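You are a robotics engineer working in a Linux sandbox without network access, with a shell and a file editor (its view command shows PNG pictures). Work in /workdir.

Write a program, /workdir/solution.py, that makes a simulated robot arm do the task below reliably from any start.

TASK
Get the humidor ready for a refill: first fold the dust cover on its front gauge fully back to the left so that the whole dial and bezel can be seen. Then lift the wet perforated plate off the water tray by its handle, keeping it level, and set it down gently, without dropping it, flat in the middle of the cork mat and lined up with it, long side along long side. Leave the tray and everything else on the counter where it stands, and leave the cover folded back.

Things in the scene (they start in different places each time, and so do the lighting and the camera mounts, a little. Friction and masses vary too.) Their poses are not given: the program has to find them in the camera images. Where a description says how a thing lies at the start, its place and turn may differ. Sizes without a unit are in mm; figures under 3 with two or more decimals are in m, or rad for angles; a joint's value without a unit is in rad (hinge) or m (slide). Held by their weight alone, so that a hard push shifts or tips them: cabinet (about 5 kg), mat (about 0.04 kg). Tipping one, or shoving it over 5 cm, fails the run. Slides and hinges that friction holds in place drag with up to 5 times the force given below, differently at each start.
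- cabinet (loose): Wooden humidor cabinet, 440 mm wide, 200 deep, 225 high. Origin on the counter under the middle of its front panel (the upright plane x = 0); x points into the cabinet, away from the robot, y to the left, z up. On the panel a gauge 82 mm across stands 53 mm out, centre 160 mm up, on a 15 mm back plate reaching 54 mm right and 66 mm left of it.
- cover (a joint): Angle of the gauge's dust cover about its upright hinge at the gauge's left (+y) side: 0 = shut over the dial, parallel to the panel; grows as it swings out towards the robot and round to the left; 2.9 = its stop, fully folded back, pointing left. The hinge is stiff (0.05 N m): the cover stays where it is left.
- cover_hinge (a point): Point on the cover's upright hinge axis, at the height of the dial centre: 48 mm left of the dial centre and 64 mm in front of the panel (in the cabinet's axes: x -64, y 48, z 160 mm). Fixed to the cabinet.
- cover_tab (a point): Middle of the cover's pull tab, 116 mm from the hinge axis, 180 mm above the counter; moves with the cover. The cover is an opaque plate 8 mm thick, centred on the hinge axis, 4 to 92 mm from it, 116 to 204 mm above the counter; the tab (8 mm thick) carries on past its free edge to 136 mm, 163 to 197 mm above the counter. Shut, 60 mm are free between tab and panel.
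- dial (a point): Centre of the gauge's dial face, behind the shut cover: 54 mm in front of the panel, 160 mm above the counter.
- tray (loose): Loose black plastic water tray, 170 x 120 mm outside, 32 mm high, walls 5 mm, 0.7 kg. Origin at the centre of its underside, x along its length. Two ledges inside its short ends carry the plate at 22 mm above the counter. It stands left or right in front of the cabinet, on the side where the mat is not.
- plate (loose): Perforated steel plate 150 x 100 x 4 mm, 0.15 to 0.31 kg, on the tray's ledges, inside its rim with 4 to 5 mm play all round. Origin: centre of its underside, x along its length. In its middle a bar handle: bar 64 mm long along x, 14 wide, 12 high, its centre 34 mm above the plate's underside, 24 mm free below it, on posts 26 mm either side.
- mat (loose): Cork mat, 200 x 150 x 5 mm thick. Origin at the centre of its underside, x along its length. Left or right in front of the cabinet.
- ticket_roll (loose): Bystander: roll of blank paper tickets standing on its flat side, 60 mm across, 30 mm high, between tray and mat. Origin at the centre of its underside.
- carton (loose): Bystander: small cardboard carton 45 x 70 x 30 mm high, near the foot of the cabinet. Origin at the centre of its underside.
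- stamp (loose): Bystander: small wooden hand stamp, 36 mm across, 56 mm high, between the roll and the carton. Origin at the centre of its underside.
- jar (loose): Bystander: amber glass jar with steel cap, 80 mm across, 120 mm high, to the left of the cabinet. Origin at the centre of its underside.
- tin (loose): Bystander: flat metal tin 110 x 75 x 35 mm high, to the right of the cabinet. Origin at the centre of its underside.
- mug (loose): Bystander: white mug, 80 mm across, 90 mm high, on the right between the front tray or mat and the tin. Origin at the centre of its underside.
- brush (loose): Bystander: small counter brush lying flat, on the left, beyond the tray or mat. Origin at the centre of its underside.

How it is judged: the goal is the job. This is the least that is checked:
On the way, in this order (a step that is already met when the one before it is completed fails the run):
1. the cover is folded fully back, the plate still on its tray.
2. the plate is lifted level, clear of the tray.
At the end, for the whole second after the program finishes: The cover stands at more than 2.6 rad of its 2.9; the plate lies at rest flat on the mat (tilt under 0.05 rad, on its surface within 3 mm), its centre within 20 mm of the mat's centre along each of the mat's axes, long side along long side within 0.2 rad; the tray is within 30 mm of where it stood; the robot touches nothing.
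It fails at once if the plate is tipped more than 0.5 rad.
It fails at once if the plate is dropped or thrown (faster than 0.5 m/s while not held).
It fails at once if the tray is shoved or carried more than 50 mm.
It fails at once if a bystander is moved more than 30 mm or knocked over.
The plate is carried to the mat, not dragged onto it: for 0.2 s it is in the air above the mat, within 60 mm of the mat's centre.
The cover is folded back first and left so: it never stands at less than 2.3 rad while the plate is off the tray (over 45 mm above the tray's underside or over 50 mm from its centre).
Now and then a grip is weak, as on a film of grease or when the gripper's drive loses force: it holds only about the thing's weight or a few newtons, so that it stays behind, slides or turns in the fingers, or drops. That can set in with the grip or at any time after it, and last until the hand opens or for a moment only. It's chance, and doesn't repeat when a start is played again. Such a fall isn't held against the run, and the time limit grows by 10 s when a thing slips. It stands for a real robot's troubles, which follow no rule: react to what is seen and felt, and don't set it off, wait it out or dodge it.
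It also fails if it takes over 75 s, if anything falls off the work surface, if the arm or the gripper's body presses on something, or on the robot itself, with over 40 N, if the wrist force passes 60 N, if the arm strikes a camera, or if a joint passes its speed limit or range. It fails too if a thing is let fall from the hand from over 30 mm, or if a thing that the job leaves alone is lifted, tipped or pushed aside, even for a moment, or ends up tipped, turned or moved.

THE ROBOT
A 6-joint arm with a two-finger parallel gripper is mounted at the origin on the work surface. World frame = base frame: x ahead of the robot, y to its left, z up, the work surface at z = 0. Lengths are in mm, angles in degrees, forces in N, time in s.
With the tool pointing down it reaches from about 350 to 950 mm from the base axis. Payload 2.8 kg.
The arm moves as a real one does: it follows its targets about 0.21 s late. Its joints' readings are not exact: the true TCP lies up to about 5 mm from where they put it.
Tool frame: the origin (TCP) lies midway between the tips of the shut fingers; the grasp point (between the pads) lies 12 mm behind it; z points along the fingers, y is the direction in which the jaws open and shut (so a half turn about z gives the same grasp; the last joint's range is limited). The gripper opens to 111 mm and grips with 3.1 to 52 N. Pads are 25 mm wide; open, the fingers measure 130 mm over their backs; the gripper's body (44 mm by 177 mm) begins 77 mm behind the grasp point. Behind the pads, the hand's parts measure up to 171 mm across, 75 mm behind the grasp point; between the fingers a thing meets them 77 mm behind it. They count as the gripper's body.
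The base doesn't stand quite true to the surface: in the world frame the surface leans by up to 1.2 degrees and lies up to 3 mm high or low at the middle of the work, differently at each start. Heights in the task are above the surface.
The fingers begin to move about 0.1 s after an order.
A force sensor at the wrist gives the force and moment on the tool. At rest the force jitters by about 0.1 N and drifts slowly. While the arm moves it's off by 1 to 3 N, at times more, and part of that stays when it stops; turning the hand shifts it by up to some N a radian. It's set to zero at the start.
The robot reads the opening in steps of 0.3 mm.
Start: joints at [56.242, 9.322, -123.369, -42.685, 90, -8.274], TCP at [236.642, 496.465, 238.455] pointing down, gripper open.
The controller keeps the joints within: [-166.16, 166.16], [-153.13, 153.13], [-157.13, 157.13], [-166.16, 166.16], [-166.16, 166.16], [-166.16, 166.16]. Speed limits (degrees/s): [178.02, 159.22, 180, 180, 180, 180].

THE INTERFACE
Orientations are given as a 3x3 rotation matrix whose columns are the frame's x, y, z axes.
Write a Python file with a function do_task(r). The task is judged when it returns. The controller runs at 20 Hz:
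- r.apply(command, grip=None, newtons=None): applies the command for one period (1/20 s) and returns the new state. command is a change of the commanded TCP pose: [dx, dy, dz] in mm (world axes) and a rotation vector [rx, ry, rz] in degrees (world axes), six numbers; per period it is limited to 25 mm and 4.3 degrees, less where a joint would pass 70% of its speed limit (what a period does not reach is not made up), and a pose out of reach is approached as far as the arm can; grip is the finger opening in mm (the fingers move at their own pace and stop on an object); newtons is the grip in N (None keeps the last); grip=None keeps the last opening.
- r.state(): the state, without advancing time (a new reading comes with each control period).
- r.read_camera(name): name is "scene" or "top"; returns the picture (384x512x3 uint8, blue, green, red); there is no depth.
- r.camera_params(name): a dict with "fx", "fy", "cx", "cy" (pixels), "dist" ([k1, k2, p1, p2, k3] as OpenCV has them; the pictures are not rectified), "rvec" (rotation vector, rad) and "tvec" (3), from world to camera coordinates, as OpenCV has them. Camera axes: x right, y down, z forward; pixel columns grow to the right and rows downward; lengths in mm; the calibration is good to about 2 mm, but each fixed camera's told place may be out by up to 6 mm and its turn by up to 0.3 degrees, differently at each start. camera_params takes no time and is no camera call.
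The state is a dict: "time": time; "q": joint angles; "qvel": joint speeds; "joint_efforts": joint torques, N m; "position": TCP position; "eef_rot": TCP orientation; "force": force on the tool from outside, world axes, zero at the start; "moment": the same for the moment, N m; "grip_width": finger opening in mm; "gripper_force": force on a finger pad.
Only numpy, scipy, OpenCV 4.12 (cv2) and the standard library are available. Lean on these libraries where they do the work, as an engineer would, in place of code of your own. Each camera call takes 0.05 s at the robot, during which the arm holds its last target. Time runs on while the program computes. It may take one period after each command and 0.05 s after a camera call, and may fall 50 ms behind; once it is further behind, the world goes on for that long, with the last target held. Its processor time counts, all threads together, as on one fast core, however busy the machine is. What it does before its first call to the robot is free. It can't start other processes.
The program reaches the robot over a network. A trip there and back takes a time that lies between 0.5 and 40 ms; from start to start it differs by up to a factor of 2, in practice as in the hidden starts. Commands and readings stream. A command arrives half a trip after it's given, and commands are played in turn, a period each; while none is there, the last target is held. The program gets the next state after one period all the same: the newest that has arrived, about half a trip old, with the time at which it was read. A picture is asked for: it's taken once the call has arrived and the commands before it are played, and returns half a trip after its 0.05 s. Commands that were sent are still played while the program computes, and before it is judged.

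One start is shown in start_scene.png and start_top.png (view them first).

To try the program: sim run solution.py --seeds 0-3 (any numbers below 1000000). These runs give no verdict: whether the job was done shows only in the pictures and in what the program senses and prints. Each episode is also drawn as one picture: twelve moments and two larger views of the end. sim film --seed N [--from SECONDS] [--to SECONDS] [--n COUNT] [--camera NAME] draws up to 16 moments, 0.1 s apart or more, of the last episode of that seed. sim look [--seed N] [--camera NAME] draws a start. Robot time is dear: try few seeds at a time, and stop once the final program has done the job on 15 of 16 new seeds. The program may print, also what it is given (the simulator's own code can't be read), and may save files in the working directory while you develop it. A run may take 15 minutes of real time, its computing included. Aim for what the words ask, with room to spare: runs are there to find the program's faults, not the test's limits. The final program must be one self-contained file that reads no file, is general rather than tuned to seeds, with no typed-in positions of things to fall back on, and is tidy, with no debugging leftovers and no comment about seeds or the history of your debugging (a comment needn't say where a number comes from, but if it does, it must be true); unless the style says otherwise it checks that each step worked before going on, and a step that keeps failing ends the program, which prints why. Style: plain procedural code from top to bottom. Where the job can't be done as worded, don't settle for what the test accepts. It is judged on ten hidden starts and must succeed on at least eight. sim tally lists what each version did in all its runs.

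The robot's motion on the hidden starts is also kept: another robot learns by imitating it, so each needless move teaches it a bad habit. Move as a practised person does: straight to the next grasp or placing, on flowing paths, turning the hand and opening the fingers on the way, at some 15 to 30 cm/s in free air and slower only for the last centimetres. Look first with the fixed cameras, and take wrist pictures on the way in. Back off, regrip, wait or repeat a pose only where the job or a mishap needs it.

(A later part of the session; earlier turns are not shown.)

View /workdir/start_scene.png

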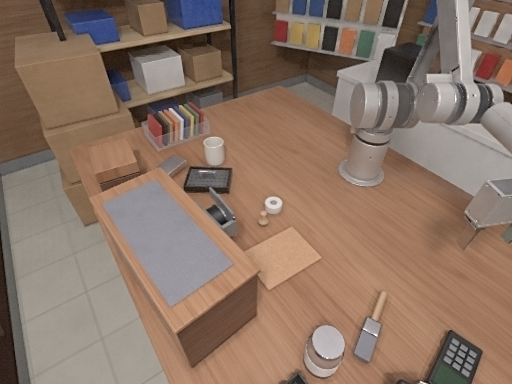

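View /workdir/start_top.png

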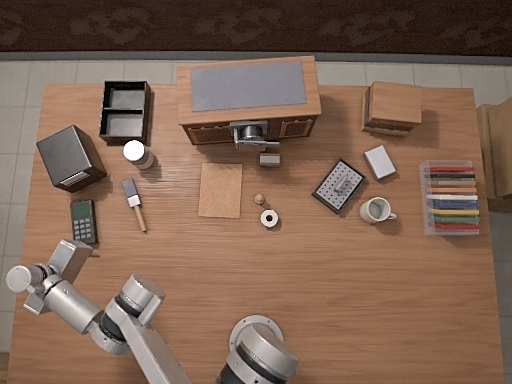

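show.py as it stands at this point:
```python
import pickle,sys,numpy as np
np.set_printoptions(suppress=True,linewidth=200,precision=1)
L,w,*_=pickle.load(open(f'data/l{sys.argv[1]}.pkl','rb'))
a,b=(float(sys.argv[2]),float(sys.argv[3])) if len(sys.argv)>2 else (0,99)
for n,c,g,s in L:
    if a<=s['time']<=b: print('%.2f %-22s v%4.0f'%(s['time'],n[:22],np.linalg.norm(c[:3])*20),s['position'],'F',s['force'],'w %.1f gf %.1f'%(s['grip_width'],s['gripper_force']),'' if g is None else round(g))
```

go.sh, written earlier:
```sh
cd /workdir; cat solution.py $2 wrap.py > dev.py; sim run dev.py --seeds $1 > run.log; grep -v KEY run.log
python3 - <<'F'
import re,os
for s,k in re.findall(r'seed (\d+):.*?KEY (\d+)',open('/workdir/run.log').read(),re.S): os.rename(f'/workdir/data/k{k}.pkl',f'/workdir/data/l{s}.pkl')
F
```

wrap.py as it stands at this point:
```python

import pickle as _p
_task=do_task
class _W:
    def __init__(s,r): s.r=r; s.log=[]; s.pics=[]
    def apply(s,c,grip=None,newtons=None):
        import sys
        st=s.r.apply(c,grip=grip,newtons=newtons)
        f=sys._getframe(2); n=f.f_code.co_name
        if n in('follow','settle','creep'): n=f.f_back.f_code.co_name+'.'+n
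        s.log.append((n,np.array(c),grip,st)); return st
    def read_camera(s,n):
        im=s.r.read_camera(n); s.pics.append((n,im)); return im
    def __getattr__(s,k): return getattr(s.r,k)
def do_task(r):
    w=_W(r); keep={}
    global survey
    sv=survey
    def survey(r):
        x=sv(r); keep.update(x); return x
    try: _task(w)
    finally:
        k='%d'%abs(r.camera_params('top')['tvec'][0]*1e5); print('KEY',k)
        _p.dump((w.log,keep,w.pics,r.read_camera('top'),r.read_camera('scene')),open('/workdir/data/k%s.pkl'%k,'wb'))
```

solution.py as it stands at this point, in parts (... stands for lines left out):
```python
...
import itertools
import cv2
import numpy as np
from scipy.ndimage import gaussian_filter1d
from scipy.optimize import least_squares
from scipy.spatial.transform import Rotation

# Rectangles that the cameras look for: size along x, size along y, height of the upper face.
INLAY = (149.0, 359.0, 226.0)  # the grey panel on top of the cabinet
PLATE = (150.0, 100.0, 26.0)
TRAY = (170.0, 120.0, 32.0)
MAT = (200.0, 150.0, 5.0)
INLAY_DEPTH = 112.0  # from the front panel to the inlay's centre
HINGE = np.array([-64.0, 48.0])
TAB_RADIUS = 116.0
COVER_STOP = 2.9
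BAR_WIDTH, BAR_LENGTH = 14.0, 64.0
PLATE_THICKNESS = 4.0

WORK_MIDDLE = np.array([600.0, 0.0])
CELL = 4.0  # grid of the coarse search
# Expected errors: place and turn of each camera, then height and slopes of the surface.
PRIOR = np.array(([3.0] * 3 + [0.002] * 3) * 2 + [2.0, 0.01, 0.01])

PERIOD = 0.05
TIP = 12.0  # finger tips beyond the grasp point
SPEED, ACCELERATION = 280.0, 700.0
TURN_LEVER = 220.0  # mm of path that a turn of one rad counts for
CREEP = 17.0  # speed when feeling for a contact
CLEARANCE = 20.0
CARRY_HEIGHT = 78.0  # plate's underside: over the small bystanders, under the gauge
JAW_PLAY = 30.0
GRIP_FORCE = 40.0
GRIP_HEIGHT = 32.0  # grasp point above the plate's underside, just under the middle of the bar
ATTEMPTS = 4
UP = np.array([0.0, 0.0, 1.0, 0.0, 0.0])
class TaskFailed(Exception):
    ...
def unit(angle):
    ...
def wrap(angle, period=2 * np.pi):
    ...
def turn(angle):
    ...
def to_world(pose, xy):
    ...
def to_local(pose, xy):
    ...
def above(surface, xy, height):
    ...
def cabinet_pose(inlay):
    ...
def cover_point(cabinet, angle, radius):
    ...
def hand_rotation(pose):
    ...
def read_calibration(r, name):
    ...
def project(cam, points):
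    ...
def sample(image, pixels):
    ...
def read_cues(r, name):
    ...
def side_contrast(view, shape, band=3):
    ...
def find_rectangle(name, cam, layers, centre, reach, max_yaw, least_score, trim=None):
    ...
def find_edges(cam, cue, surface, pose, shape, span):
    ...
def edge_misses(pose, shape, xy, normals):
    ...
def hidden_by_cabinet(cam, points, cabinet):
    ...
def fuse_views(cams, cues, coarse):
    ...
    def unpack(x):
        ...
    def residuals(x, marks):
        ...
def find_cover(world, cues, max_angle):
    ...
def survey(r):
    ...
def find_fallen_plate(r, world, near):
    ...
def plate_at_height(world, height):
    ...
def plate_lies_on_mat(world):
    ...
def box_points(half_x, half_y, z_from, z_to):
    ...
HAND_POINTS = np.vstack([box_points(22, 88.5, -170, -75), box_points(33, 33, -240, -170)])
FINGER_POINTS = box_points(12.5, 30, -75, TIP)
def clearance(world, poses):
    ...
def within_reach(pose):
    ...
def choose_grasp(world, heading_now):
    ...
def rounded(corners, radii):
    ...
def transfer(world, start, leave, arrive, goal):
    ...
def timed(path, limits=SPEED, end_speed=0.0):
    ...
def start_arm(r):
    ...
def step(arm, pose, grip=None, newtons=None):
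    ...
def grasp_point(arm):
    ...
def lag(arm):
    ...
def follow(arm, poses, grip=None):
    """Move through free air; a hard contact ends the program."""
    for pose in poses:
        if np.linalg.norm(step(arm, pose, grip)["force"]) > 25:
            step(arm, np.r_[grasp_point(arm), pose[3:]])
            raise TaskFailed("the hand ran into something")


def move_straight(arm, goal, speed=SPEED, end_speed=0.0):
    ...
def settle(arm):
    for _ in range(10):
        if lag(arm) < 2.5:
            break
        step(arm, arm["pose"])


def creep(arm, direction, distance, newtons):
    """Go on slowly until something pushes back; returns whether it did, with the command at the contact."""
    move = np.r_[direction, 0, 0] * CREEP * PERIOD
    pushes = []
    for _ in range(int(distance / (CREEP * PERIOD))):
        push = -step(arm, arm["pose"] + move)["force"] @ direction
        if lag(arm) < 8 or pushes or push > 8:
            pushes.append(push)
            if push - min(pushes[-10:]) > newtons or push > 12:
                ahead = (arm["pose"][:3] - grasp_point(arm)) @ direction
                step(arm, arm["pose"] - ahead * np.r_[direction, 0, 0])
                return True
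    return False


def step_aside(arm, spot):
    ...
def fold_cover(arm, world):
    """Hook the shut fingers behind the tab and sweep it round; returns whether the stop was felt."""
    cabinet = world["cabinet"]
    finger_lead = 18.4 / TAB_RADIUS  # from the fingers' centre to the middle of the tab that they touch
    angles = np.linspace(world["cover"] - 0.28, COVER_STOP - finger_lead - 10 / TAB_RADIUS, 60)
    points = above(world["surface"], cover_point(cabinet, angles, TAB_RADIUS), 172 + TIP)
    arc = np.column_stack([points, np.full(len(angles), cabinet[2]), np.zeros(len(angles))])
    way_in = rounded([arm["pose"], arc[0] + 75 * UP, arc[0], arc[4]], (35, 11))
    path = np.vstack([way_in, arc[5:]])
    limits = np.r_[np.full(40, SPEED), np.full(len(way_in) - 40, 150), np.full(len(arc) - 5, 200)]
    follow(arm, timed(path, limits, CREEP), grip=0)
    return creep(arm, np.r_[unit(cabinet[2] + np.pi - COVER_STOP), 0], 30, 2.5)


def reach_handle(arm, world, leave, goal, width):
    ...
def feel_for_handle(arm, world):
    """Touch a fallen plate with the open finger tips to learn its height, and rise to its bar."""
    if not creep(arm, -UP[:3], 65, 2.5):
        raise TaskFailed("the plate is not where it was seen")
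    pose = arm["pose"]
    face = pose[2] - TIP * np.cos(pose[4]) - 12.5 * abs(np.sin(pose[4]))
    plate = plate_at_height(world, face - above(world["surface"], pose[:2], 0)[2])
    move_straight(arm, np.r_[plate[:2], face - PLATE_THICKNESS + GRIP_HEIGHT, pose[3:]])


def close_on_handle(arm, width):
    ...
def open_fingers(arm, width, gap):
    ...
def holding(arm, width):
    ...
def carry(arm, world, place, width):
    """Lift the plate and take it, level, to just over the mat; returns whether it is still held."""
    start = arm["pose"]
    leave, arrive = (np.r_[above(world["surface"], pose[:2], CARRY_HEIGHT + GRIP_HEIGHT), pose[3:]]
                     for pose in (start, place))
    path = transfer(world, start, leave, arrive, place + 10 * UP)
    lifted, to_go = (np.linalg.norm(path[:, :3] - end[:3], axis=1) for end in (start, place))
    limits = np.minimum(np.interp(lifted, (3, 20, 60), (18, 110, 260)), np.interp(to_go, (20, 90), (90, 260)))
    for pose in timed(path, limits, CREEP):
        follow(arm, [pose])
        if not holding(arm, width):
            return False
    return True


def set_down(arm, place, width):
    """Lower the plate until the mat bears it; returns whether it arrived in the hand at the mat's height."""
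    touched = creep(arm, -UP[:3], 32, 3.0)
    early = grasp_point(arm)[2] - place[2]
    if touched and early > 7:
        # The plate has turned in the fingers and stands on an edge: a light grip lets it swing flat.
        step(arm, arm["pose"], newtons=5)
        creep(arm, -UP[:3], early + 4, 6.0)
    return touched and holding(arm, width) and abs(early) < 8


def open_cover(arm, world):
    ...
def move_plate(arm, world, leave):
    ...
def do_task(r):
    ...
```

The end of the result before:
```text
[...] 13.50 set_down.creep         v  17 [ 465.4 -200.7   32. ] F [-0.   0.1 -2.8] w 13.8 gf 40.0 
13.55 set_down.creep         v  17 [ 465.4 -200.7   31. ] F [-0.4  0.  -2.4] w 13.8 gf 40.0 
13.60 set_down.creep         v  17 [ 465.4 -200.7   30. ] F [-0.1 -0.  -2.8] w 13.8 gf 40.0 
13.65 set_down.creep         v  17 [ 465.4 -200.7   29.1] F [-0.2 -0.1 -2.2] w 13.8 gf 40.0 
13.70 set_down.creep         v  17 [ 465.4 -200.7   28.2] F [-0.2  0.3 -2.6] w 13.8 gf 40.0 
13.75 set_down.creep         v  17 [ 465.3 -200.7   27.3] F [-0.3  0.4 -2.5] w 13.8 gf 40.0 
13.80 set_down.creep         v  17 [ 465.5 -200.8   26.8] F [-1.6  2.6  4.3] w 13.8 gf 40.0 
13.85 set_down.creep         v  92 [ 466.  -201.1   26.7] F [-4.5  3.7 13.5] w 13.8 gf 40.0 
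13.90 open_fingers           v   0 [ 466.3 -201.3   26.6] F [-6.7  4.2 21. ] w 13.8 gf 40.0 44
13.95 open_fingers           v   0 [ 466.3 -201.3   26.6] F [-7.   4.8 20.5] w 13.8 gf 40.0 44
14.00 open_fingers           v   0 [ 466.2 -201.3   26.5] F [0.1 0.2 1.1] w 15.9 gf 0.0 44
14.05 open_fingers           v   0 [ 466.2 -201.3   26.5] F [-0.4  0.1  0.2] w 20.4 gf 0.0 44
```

```bash
cd /workdir; python3 - <<'E'
s=open('solution.py').read()
def rep(a,b):
    global s
    assert s.count(a)==1,a
    s=s.replace(a,b)
rep('CREEP = 17.0','CREEP = 11.0')
rep('INLAY_DEPTH = 112.0','INLAY_DEPTH = 109.0')
rep('finger_lead - 10 /','finger_lead - 7 /')
rep('place + 10 * UP','place + 7 * UP')
rep('lag(arm) < 2.5','lag(arm) < 5')
rep('''def creep(arm, direction, distance, newtons):
    """Go on slowly until something pushes back; returns whether it did, with the command at the contact."""
    move = np.r_[direction, 0, 0] * CREEP * PERIOD''','''def creep(arm, direction, distance, newtons, speed=CREEP):
    """Go on slowly until something pushes back; returns whether it did, with the pressure taken off."""
    move = np.r_[direction, 0, 0] * speed * PERIOD''')
rep('(CREEP * PERIOD))','(speed * PERIOD))')
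rep('ahead * np.r_','(ahead + 0.5) * np.r_')
rep('creep(arm, -UP[:3], 65, 2.5)','creep(arm, -UP[:3], 65, 2.5, 20)')
rep('creep(arm, -UP[:3], 32, 3.0)','creep(arm, -UP[:3], 28, 2.0)')
open('solution.py','w').write(s)
E
sed -i 's/\[112,0\]/[S.INLAY_DEPTH,0]/' chk.py
cat > inj.py <<'E'

_step=step; _n={'c':0,'left':None}
def step(arm,pose,grip=None,newtons=None):
    import sys
    f=sys._getframe(2)
    if f.f_code.co_name=='carry':
        L=f.f_locals; d=np.linalg.norm(grasp_point(arm)-L['start'][:3]); e=np.linalg.norm(grasp_point(arm)-L['place'][:3])
        if _n['left'] is None and COND(d,e): _n['left']=4; print('inject',arm['state']['time'])
        if _n['left']: _n['left']-=1; grip=L['width']+4 if _n['left'] else 0
    return _step(arm,pose,grip,newtons)
E
sed -i "s/f=sys._getframe(2); n=/f=sys._getframe(2)\n        if f.f_code.co_name=='step': f=f.f_back\n        n=/" wrap.py
t(){ (cat inj.py; echo "COND=lambda d,e: $2") > inj2.py; bash go.sh $1 inj2.py; }
t 1 'True'; t 2 'd>170'; t 4 'd>60'; t 5 'e<110'; sim tally | tail -5
```

```text
seed 1: ran (16.67 s, 0.38 s of it while the program computed)
  peaks (forces smoothed over 0.04 s; joint_speed as a share of its limit): {'wrist_N': 11.74, 'joint_speed': 0.21}
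  printed:
    inject 9.45
    Done: the cover is folded back and the plate lies on the mat.
seed 1 drawn, picture: /workdir/pics/film_39_1.png
1 run
seed 2: ran (23.09 s, 0.38 s of it while the program computed)
  peaks (forces smoothed over 0.04 s; joint_speed as a share of its limit): {'wrist_N': 20.71, 'joint_speed': 0.35}
  printed:
    inject 10.75
    The plate slipped; looking for it.
    Done: the cover is folded back and the plate lies on the mat.
seed 2 drawn, picture: /workdir/pics/film_40_2.png
1 run
seed 4: ran (19.52 s, 0.4 s of it while the program computed)
  peaks (forces smoothed over 0.04 s; joint_speed as a share of its limit): {'wrist_N': 31.52, 'joint_speed': 0.23}
  printed:
    inject 11.525
    The plate slipped; looking for it.
    Stopped: the hand ran into something.
seed 4 drawn, picture: /workdir/pics/film_41_4.png
1 run
seed 5: ran (20.7 s, 0.34 s of it while the program computed)
  peaks (forces smoothed over 0.04 s; joint_speed as a share of its limit): {'wrist_N': 41.3, 'joint_speed': 0.35}
  printed:
    inject 12.8167
    The plate slipped; looking for it.
    Stopped: the hand ran into something.
seed 5 drawn, picture: /workdir/pics/film_42_5.png
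1 run
version 5, dev.py: 1 runs, on seeds 1; peak wrist force 12 N, highest fall 0 mm, largest shift of a thing to be left alone 0 mm
version 6, dev.py: 1 runs, on seeds 2; peak wrist force 21 N, highest fall 12 mm, largest shift of a thing to be left alone 0 mm
version 7, dev.py: 1 runs, on seeds 4; peak wrist force 32 N, highest fall 28 mm, largest shift of a thing to be left alone 0 mm
version 8, dev.py: 1 runs, on seeds 5; peak wrist force 41 N, highest fall 48 mm, largest shift of a thing to be left alone 0 mm
The program as it stands hasn't run.
```

```bash
cd /workdir; python3 show.py 4 11.4 30 | awk 'NR<14||NR%4==0' ; python3 show.py 4 | tail -8; echo; python3 show.py 5 | tail -24; python3 show.py 1 9.2 10.2
```

View /workdir/pics/film_41_4.png

View /workdir/pics/film_42_5.png

View /workdir/pics/film_40_2.png

```text
11.43 carry.follow           v 255 [ 491.  -309.6   98.1] F [-0.1 -0.7 -1.8] w 13.8 gf 40.0 
11.47 carry.follow           v 256 [ 489.7 -300.9   99.7] F [ 1.1  0.1 -2. ] w 13.8 gf 40.0 
11.53 carry.follow           v 256 [ 487.8 -289.9   99.5] F [ 0.5 -0.1 -3.1] w 13.8 gf 40.0 
11.57 carry.follow           v 256 [ 485.7 -278.    98.7] F [-0.1  0.1 -3.6] w 13.8 gf 40.0 18
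11.62 carry.follow           v 256 [ 484.5 -266.4   98.8] F [-0.1 -0.4 -2.9] w 13.8 gf 40.0 18
11.68 carry.follow           v 256 [ 483.5 -254.7   99.2] F [ 1.1  0.1 -0.1] w 15.2 gf 0.0 18
11.72 carry.follow           v 256 [ 482.5 -242.7   99.5] F [ 0.3  0.8 -0.2] w 17.0 gf 0.0 0
11.78 carry.follow           v 256 [ 481.3 -230.3   99.7] F [ 0.5  0.2 -0.5] w 17.6 gf 0.0 
11.82 carry.follow           v 256 [ 479.9 -217.8   99.8] F [-0.   0.4  0.3] w 16.6 gf 0.0 
11.88 carry.follow           v 256 [ 478.6 -205.2   99.8] F [-1.1 -0.4  1. ] w 12.1 gf 0.0 
11.93 carry.follow           v 256 [ 477.2 -192.6   99.8] F [-0.7 -0.2  1.5] w 6.6 gf 0.0 
11.97 step_aside.follow      v  19 [ 475.9 -179.9   99.8] F [1.8 0.1 0.3] w 2.4 gf 0.0 
12.03 step_aside.follow      v  51 [ 474.5 -167.5   99.8] F [-0.1  0.3  0.3] w 0.7 gf 0.0 
12.18 step_aside.follow      v 156 [ 471.8 -143.9  102. ] F [-0.4  1.3 -0.5] w 0.3 gf 0.0 
12.38 step_aside.follow      v 167 [ 469.9 -136.6  120.2] F [0.6 0.1 0.4] w 0.3 gf 0.0 
12.57 step_aside.follow      v 277 [ 468.7 -140.8  149.9] F [0.5 1.4 0. ] w 0.3 gf 0.0 
12.78 step_aside.follow      v 279 [ 464.6 -174.6  174.2] F [0.2 0.7 0.1] w 0.3 gf 0.0 
12.97 step_aside.follow      v 279 [ 457.7 -223.3  193.4] F [0.1 0.8 0.7] w 0.3 gf 0.0 
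13.18 step_aside.follow      v 279 [ 450.4 -274.6  212.4] F [ 0.9  0.9 -0.9] w 0.3 gf 0.0 
13.38 step_aside.follow      v 191 [ 443.3 -326.4  234.6] F [-0.5  1.2  0.8] w 0.3 gf 0.0 
13.57 step_aside.follow      v  51 [ 436.7 -369.9  252.5] F [-0.3  0.4 -0.3] w 0.3 gf 0.0 
13.78 step_aside.settle      v   0 [ 432.4 -393.4  258.7] F [-0.3 -0.  -0.1] w 0.3 gf 0.0 
14.03 reach_handle.follow    v  49 [ 430.6 -400.6  258.5] F [0.1 0.3 0.3] w 0.3 gf 0.0 
14.23 reach_handle.follow    v 185 [ 430.5 -400.6  257.9] F [-0.2 -0.3  0.5] w 0.3 gf 0.0 44
14.43 reach_handle.follow    v 273 [ 435.6 -379.9  244. ] F [ 0.3 -0.8  0.8] w 17.6 gf 0.0 44
14.63 reach_handle.follow    v 273 [ 446.9 -340.9  220.2] F [0.  0.4 0.7] w 41.2 gf 0.0 44
14.83 reach_handle.follow    v 273 [ 459.2 -296.7  193. ] F [ 0.1 -0.2  0.2] w 43.9 gf 0.0 44
15.03 reach_handle.follow    v 239 [ 471.5 -251.5  165.2] F [ 0.4  0.5 -0.1] w 43.9 gf 0.0 44
15.23 reach_handle.follow    v 196 [ 482.8 -209.6  137.7] F [0.7 0.1 0.3] w 43.9 gf 0.0 44
15.43 reach_handle.follow    v 153 [ 489.7 -186.3  106.5] F [0.2 0.7 0.5] w 43.9 gf 0.0 44
15.63 reach_handle.follow    v  18 [ 489.6 -179.5   69. ] F [-0.1 -0.  -0.3] w 43.9 gf 0.0 44
15.83 feel_for_handle.creep  v  20 [ 489.  -178.    51.6] F [-0.3  0.5 -0.2] w 43.9 gf 0.0 
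16.03 feel_for_handle.creep  v  20 [ 490.5 -177.6   48.6] F [-0.   0.2  0.2] w 43.9 gf 0.0 
16.23 feel_for_handle.creep  v  20 [ 489.9 -177.1   43.3] F [-0.5  0.3  0.1] w 43.9 gf 0.0 
16.43 feel_for_handle.creep  v  20 [ 489.3 -176.7   38.5] F [0.  0.5 0.3] w 43.9 gf 0.0 
16.63 feel_for_handle.creep  v  20 [ 488.7 -176.3   34.2] F [0.6 0.2 0.1] w 43.9 gf 0.0 
16.83 feel_for_handle.creep  v  20 [ 488.  -175.9   29.8] F [-0.1  0.3  0.3] w 43.9 gf 0.0 
17.03 feel_for_handle.creep  v  20 [ 488.3 -176.1   26. ] F [0.7 0.4 0.4] w 43.9 gf 0.0 
17.23 feel_for_handle.creep  v  20 [ 489.3 -176.7   22.4] F [0.3 0.2 0.3] w 43.9 gf 0.0 
17.43 feel_for_handle.creep  v  20 [ 489.6 -176.8   18.6] F [ 0.   0.3 -0. ] w 43.9 gf 0.0 
17.63 feel_for_handle.creep  v  20 [ 489.7 -176.9   14.6] F [0.2 0.  0.1] w 43.9 gf 0.0 
17.83 feel_for_handle.creep  v  20 [ 489.8 -176.9   10.6] F [0.1 0.2 0.5] w 43.9 gf 0.0 
18.03 move_straight.follow   v  16 [ 491.9 -178.5    9.3] F [-4.9  4.3 31.8] w 43.9 gf 15.8 
17.73 feel_for_handle.creep  v  20 [ 489.7 -176.9   12.6] F [0.5 0.3 0.3] w 43.9 gf 0.0 
17.78 feel_for_handle.creep  v  20 [ 489.7 -176.9   11.6] F [0.4 0.4 0.2] w 43.9 gf 0.0 
17.83 feel_for_handle.creep  v  20 [ 489.8 -176.9   10.6] F [0.1 0.2 0.5] w 43.9 gf 0.0 
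17.88 feel_for_handle.creep  v  20 [ 489.8 -176.9    9.6] F [0.  0.6 0.1] w 43.9 gf 0.0 
17.93 feel_for_handle.creep  v  20 [ 490.4 -177.5    9.5] F [-2.5  2.8 15.3] w 43.9 gf 7.4 
17.98 feel_for_handle.creep  v 126 [ 491.2 -178.     9.4] F [-3.9  3.6 24.5] w 43.9 gf 12.2 
18.03 move_straight.follow   v  16 [ 491.9 -178.5    9.3] F [-4.9  4.3 31.8] w 43.9 gf 15.8 
18.08 move_straight.follow   v  55 [ 492.  -178.6    9.3] F [-4.7  4.2 31.3] w 43.9 gf 15.5 

18.12 feel_for_handle.creep  v  20 [368.5 235.4  33.1] F [ 0.5 -0.2  0.2] w 43.9 gf 0.0 
18.18 feel_for_handle.creep  v  20 [368.3 235.3  32.1] F [0.1 0.  0.4] w 43.9 gf 0.0 
18.23 feel_for_handle.creep  v  20 [368.2 235.3  31. ] F [-0.1 -0.3  0.1] w 43.9 gf 0.0 
18.27 feel_for_handle.creep  v  20 [368.6 235.5  30.2] F [0.  0.  0.1] w 43.9 gf 0.0 
18.32 feel_for_handle.creep  v  20 [369.2 235.7  29.3] F [0.1 0.  0. ] w 43.9 gf 0.0 
18.38 feel_for_handle.creep  v  20 [369.6 235.8  28.4] F [0.3 0.2 0.1] w 43.9 gf 0.0 
18.43 feel_for_handle.creep  v  20 [369.8 235.9  27.5] F [ 0.5 -0.3  0.3] w 43.9 gf 0.0 
18.48 feel_for_handle.creep  v  20 [370.  236.   26.6] F [ 0.7 -0.5  0.1] w 43.9 gf 0.0 
18.52 feel_for_handle.creep  v  20 [370.1 236.   25.6] F [ 0.7 -0.3 -0.1] w 43.9 gf 0.0 
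18.57 feel_for_handle.creep  v  20 [370.2 236.1  24.6] F [ 0.5 -0.2  0.2] w 43.9 gf 0.0 
18.62 feel_for_handle.creep  v  20 [370.2 236.1  23.6] F [-0.  -0.   0.1] w 43.9 gf 0.0 
18.68 feel_for_handle.creep  v  20 [370.3 236.1  22.7] F [ 0.2 -0.   0.1] w 43.9 gf 0.0 
18.73 feel_for_handle.creep  v  20 [370.4 236.2  21.7] F [ 0.4 -0.3  0.1] w 43.9 gf 0.0 
18.77 feel_for_handle.creep  v  20 [370.4 236.2  20.7] F [ 0.6 -0.3  0.3] w 43.9 gf 0.0 
18.82 feel_for_handle.creep  v  20 [370.4 236.2  19.7] F [ 0.2 -0.2  0.1] w 43.9 gf 0.0 
18.88 feel_for_handle.creep  v  20 [370.4 236.2  18.7] F [ 0.  -0.2  0.4] w 43.9 gf 0.0 
18.93 feel_for_handle.creep  v  20 [370.5 236.2  17.7] F [0.4 0.1 0.1] w 43.9 gf 0.0 
18.98 feel_for_handle.creep  v  20 [370.5 236.2  16.7] F [ 0.3 -0.2  0. ] w 43.9 gf 0.0 
19.02 feel_for_handle.creep  v  20 [370.5 236.2  15.7] F [ 0.3 -0.1  0.1] w 43.9 gf 0.0 
19.07 feel_for_handle.creep  v  20 [370.5 236.2  14.7] F [ 0.2 -0.1  0. ] w 43.9 gf 0.0 
19.12 feel_for_handle.creep  v  20 [370.5 236.2  13.8] F [-4.8 -3.2 14. ] w 43.9 gf 7.2 
19.18 feel_for_handle.creep  v 108 [371.1 236.5  13.7] F [-8.4 -4.2 24.7] w 43.9 gf 12.3 
19.23 move_straight.follow   v  16 [371.4 236.7  13.5] F [-13.6  -6.8  39.5] w 43.9 gf 19.9 
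19.27 move_straight.follow   v  39 [371.5 236.7  13.5] F [-13.9  -6.7  39.7] w 43.9 gf 19.8 
9.20 close_on_handle        v   0 [467.7 310.6  43.6] F [0.1 0.1 0.1] w 25.9 gf 0.0 19
9.25 close_on_handle        v   0 [467.6 310.6  43.4] F [0.3 0.2 0.1] w 23.2 gf 0.0 16
9.30 close_on_handle        v   0 [467.6 310.6  43.3] F [0.2 0.2 0.2] w 20.8 gf 0.0 14
9.35 close_on_handle        v   0 [467.6 310.6  43.2] F [0.  0.  0.1] w 18.3 gf 0.0 0
9.40 close_on_handle        v   0 [467.6 310.6  43.2] F [ 0.1  0.1 -0. ] w 15.9 gf 0.0 0
9.45 close_on_handle        v   0 [467.6 310.7  43.2] F [ 0.6 -0.2  1.5] w 13.8 gf 39.9 0
9.50 carry.follow           v   9 [467.6 310.7  43.2] F [0.7 0.1 1.7] w 13.8 gf 39.9 18
9.55 carry.follow           v   9 [467.6 310.7  43.2] F [0.8 0.  1.7] w 13.8 gf 39.9 18
9.60 carry.follow           v  16 [467.6 310.7  43.1] F [0.2 0.1 0.2] w 15.6 gf 0.0 18
9.65 carry.follow           v  18 [467.6 310.7  43.1] F [0.2 0.  0.2] w 17.3 gf 0.0 0
9.70 carry.follow           v  19 [467.6 310.7  43.1] F [0.1 0.1 0.3] w 17.6 gf 0.0 
9.75 carry.follow           v  24 [467.6 310.7  43.1] F [0.1 0.1 0.4] w 15.9 gf 0.0 
9.80 carry.follow           v  31 [467.6 310.7  43.1] F [0.  0.1 0.7] w 13.8 gf 40.0 
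9.85 carry.follow           v  41 [467.6 310.7  43.4] F [ 0.3  0.2 -1.4] w 13.8 gf 40.0 
9.90 carry.follow           v  53 [467.3 310.6  43.9] F [-0.1 -0.1 -2.2] w 13.8 gf 40.0 
9.95 carry.follow           v  70 [467.2 310.5  45.2] F [-0.2  0.  -2.6] w 13.8 gf 40.0 
10.00 carry.follow           v  91 [467.4 310.6  47.5] F [ 0.3  0.3 -2.4] w 13.8 gf 40.0 
10.05 carry.follow           v 116 [467.7 310.7  50.4] F [ 0.7  0.4 -1.7] w 13.8 gf 40.0 
10.10 carry.follow           v 139 [468.  310.9  53.9] F [ 0.6  0.2 -2.4] w 13.8 gf 40.0 
10.15 carry.follow           v 145 [468.1 310.9  58. ] F [ 0.2  0.  -1.7] w 13.8 gf 40.0 
10.20 carry.follow           v 128 [468.2 311.   62.9] F [ 0.2  0.2 -1.8] w 13.8 gf 40.0
```

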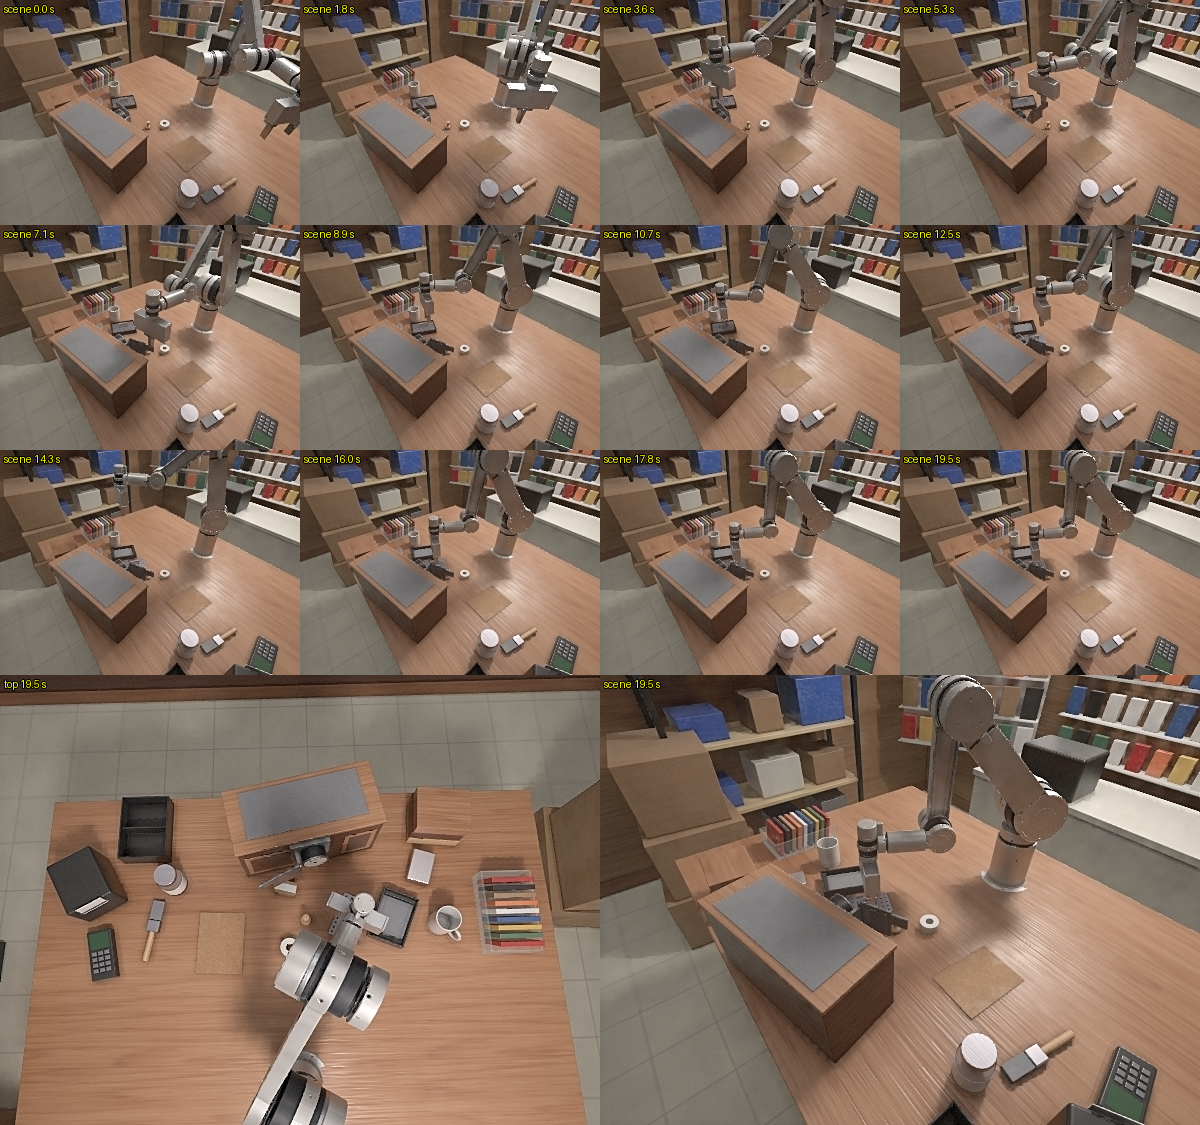

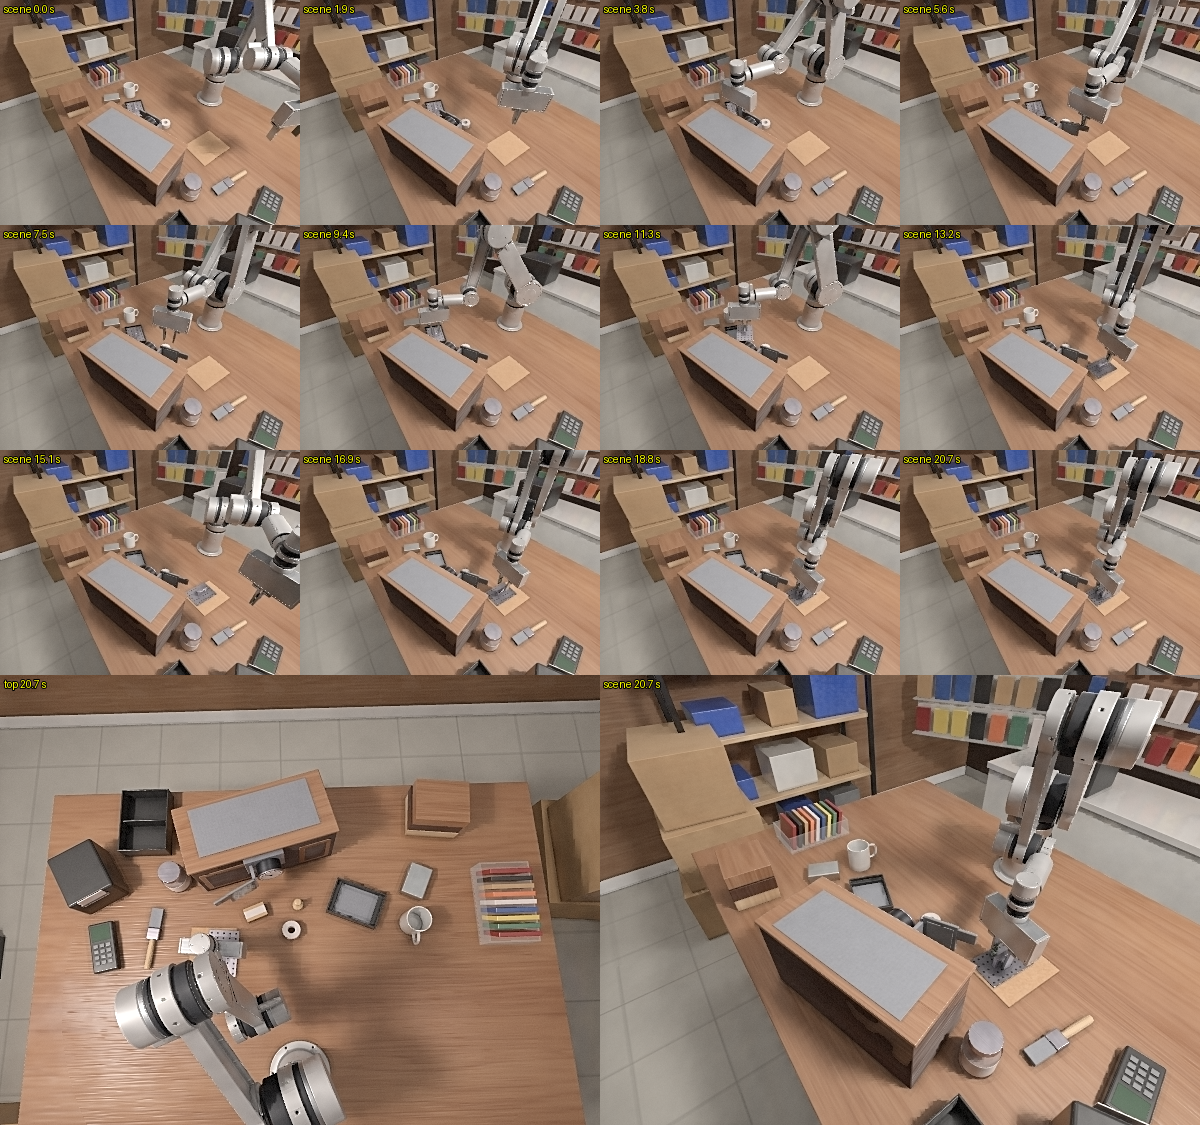

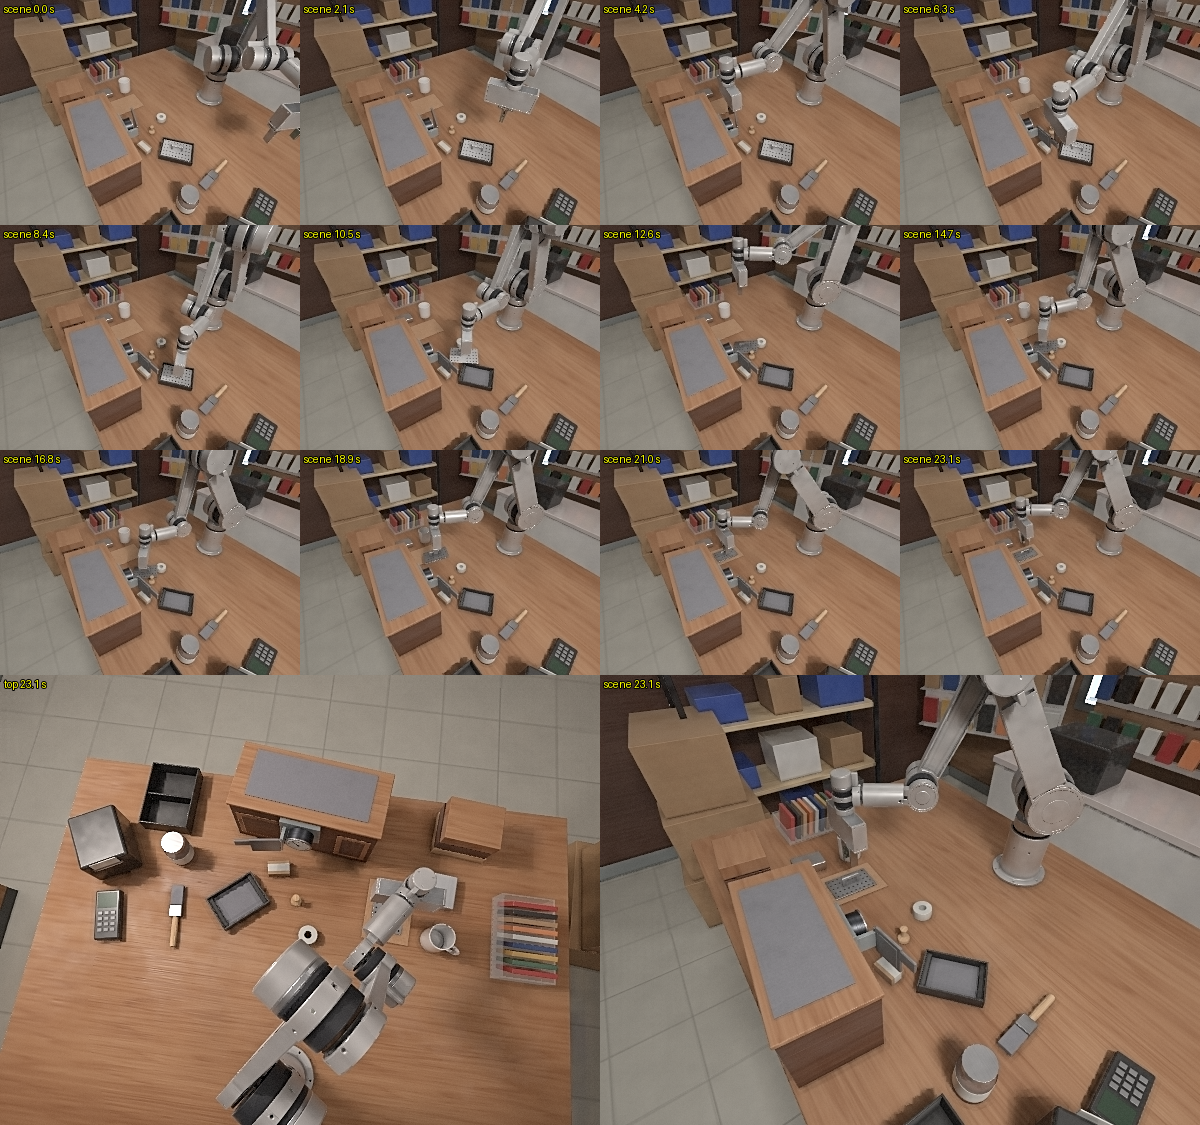

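```bash
cd /workdir; python3 - <<'E'
s=open('solution.py').read()
def rep(a,b):
    global s
    assert s.count(a)==1,a
    s=s.replace(a,b)
rep('newtons, speed=CREEP):','newtons):')
rep('* speed * PERIOD','* CREEP * PERIOD')
rep('(speed * PERIOD))','(CREEP * PERIOD))')
rep('65, 2.5, 20)','60, 2.0)')
rep('["force"]) > 25','["force"]) > 35')
open('solution.py','w').write(s)
E
sed -i "s/_n\['left'\]=4;/_n['left']=HOLD;/" inj.py
t(){ (cat inj.py; echo "COND=lambda d,e: $2"; echo "HOLD=$3") > inj2.py; bash go.sh $1 inj2.py; }
t 1 'True' 14; t 4 'd>60' 4; t 5 'e<110' 4; t 8 'd>15' 5; t 9 'd>290' 4; sim tally | tail -6
```

```text
seed 1: ran (19.82 s, 0.38 s of it while the program computed)
  peaks (forces smoothed over 0.04 s; joint_speed as a share of its limit): {'wrist_N': 11.74, 'joint_speed': 0.21}
  printed:
    inject 9.45
    The plate stayed behind; gripping it again.
    Done: the cover is folded back and the plate lies on the mat.
seed 1 drawn, picture: /workdir/pics/film_43_1.png
1 run
seed 4: ran (27.12 s, 0.35 s of it while the program computed)
  peaks (forces smoothed over 0.04 s; joint_speed as a share of its limit): {'wrist_N': 22.9, 'joint_speed': 0.23}
  printed:
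    inject 11.475
    The plate slipped; looking for it.
    Done: the cover is folded back and the plate lies on the mat.
seed 4 drawn, picture: /workdir/pics/film_44_4.png
1 run
seed 5: ran (27.29 s, 0.38 s of it while the program computed)
  peaks (forces smoothed over 0.04 s; joint_speed as a share of its limit): {'wrist_N': 27.2, 'joint_speed': 0.35}
  printed:
    inject 12.8583
    The plate slipped; looking for it.
    Done: the cover is folded back and the plate lies on the mat.
seed 5 drawn, picture: /workdir/pics/film_45_5.png
1 run
seed 8: ran (24.21 s, 0.35 s of it while the program computed)
  peaks (forces smoothed over 0.04 s; joint_speed as a share of its limit): {'wrist_N': 21.87, 'joint_speed': 0.27}
  printed:
    inject 10.425
    The plate slipped; looking for it.
    Done: the cover is folded back and the plate lies on the mat.
seed 8 drawn, picture: /workdir/pics/film_46_8.png
1 run
seed 9: ran (26.6 s, 0.33 s of it while the program computed)
  peaks (forces smoothed over 0.04 s; joint_speed as a share of its limit): {'wrist_N': 17.9, 'joint_speed': 0.29}
  printed:
    inject 11.5417
    The plate slipped; looking for it.
    The plate stayed behind; gripping it again.
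    The plate slipped; looking for it.
    The plate stayed behind; gripping it again.
    Stopped: the plate keeps slipping from the fingers.
seed 9 drawn, picture: /workdir/pics/film_47_9.png
1 run
version 9, dev.py: 1 runs, on seeds 1; peak wrist force 12 N, highest fall 0 mm, largest shift of a thing to be left alone 0 mm
version 10, dev.py: 1 runs, on seeds 4; peak wrist force 23 N, highest fall 32 mm, largest shift of a thing to be left alone 0 mm
version 11, dev.py: 1 runs, on seeds 5; peak wrist force 27 N, highest fall 56 mm, largest shift of a thing to be left alone 0 mm
version 12, dev.py: 1 runs, on seeds 8; peak wrist force 22 N, highest fall 14 mm, largest shift of a thing to be left alone 3 mm
version 13, dev.py: 1 runs, on seeds 9; peak wrist force 18 N, highest fall 28 mm, largest shift of a thing to be left alone 0 mm
The program as it stands hasn't run.
```

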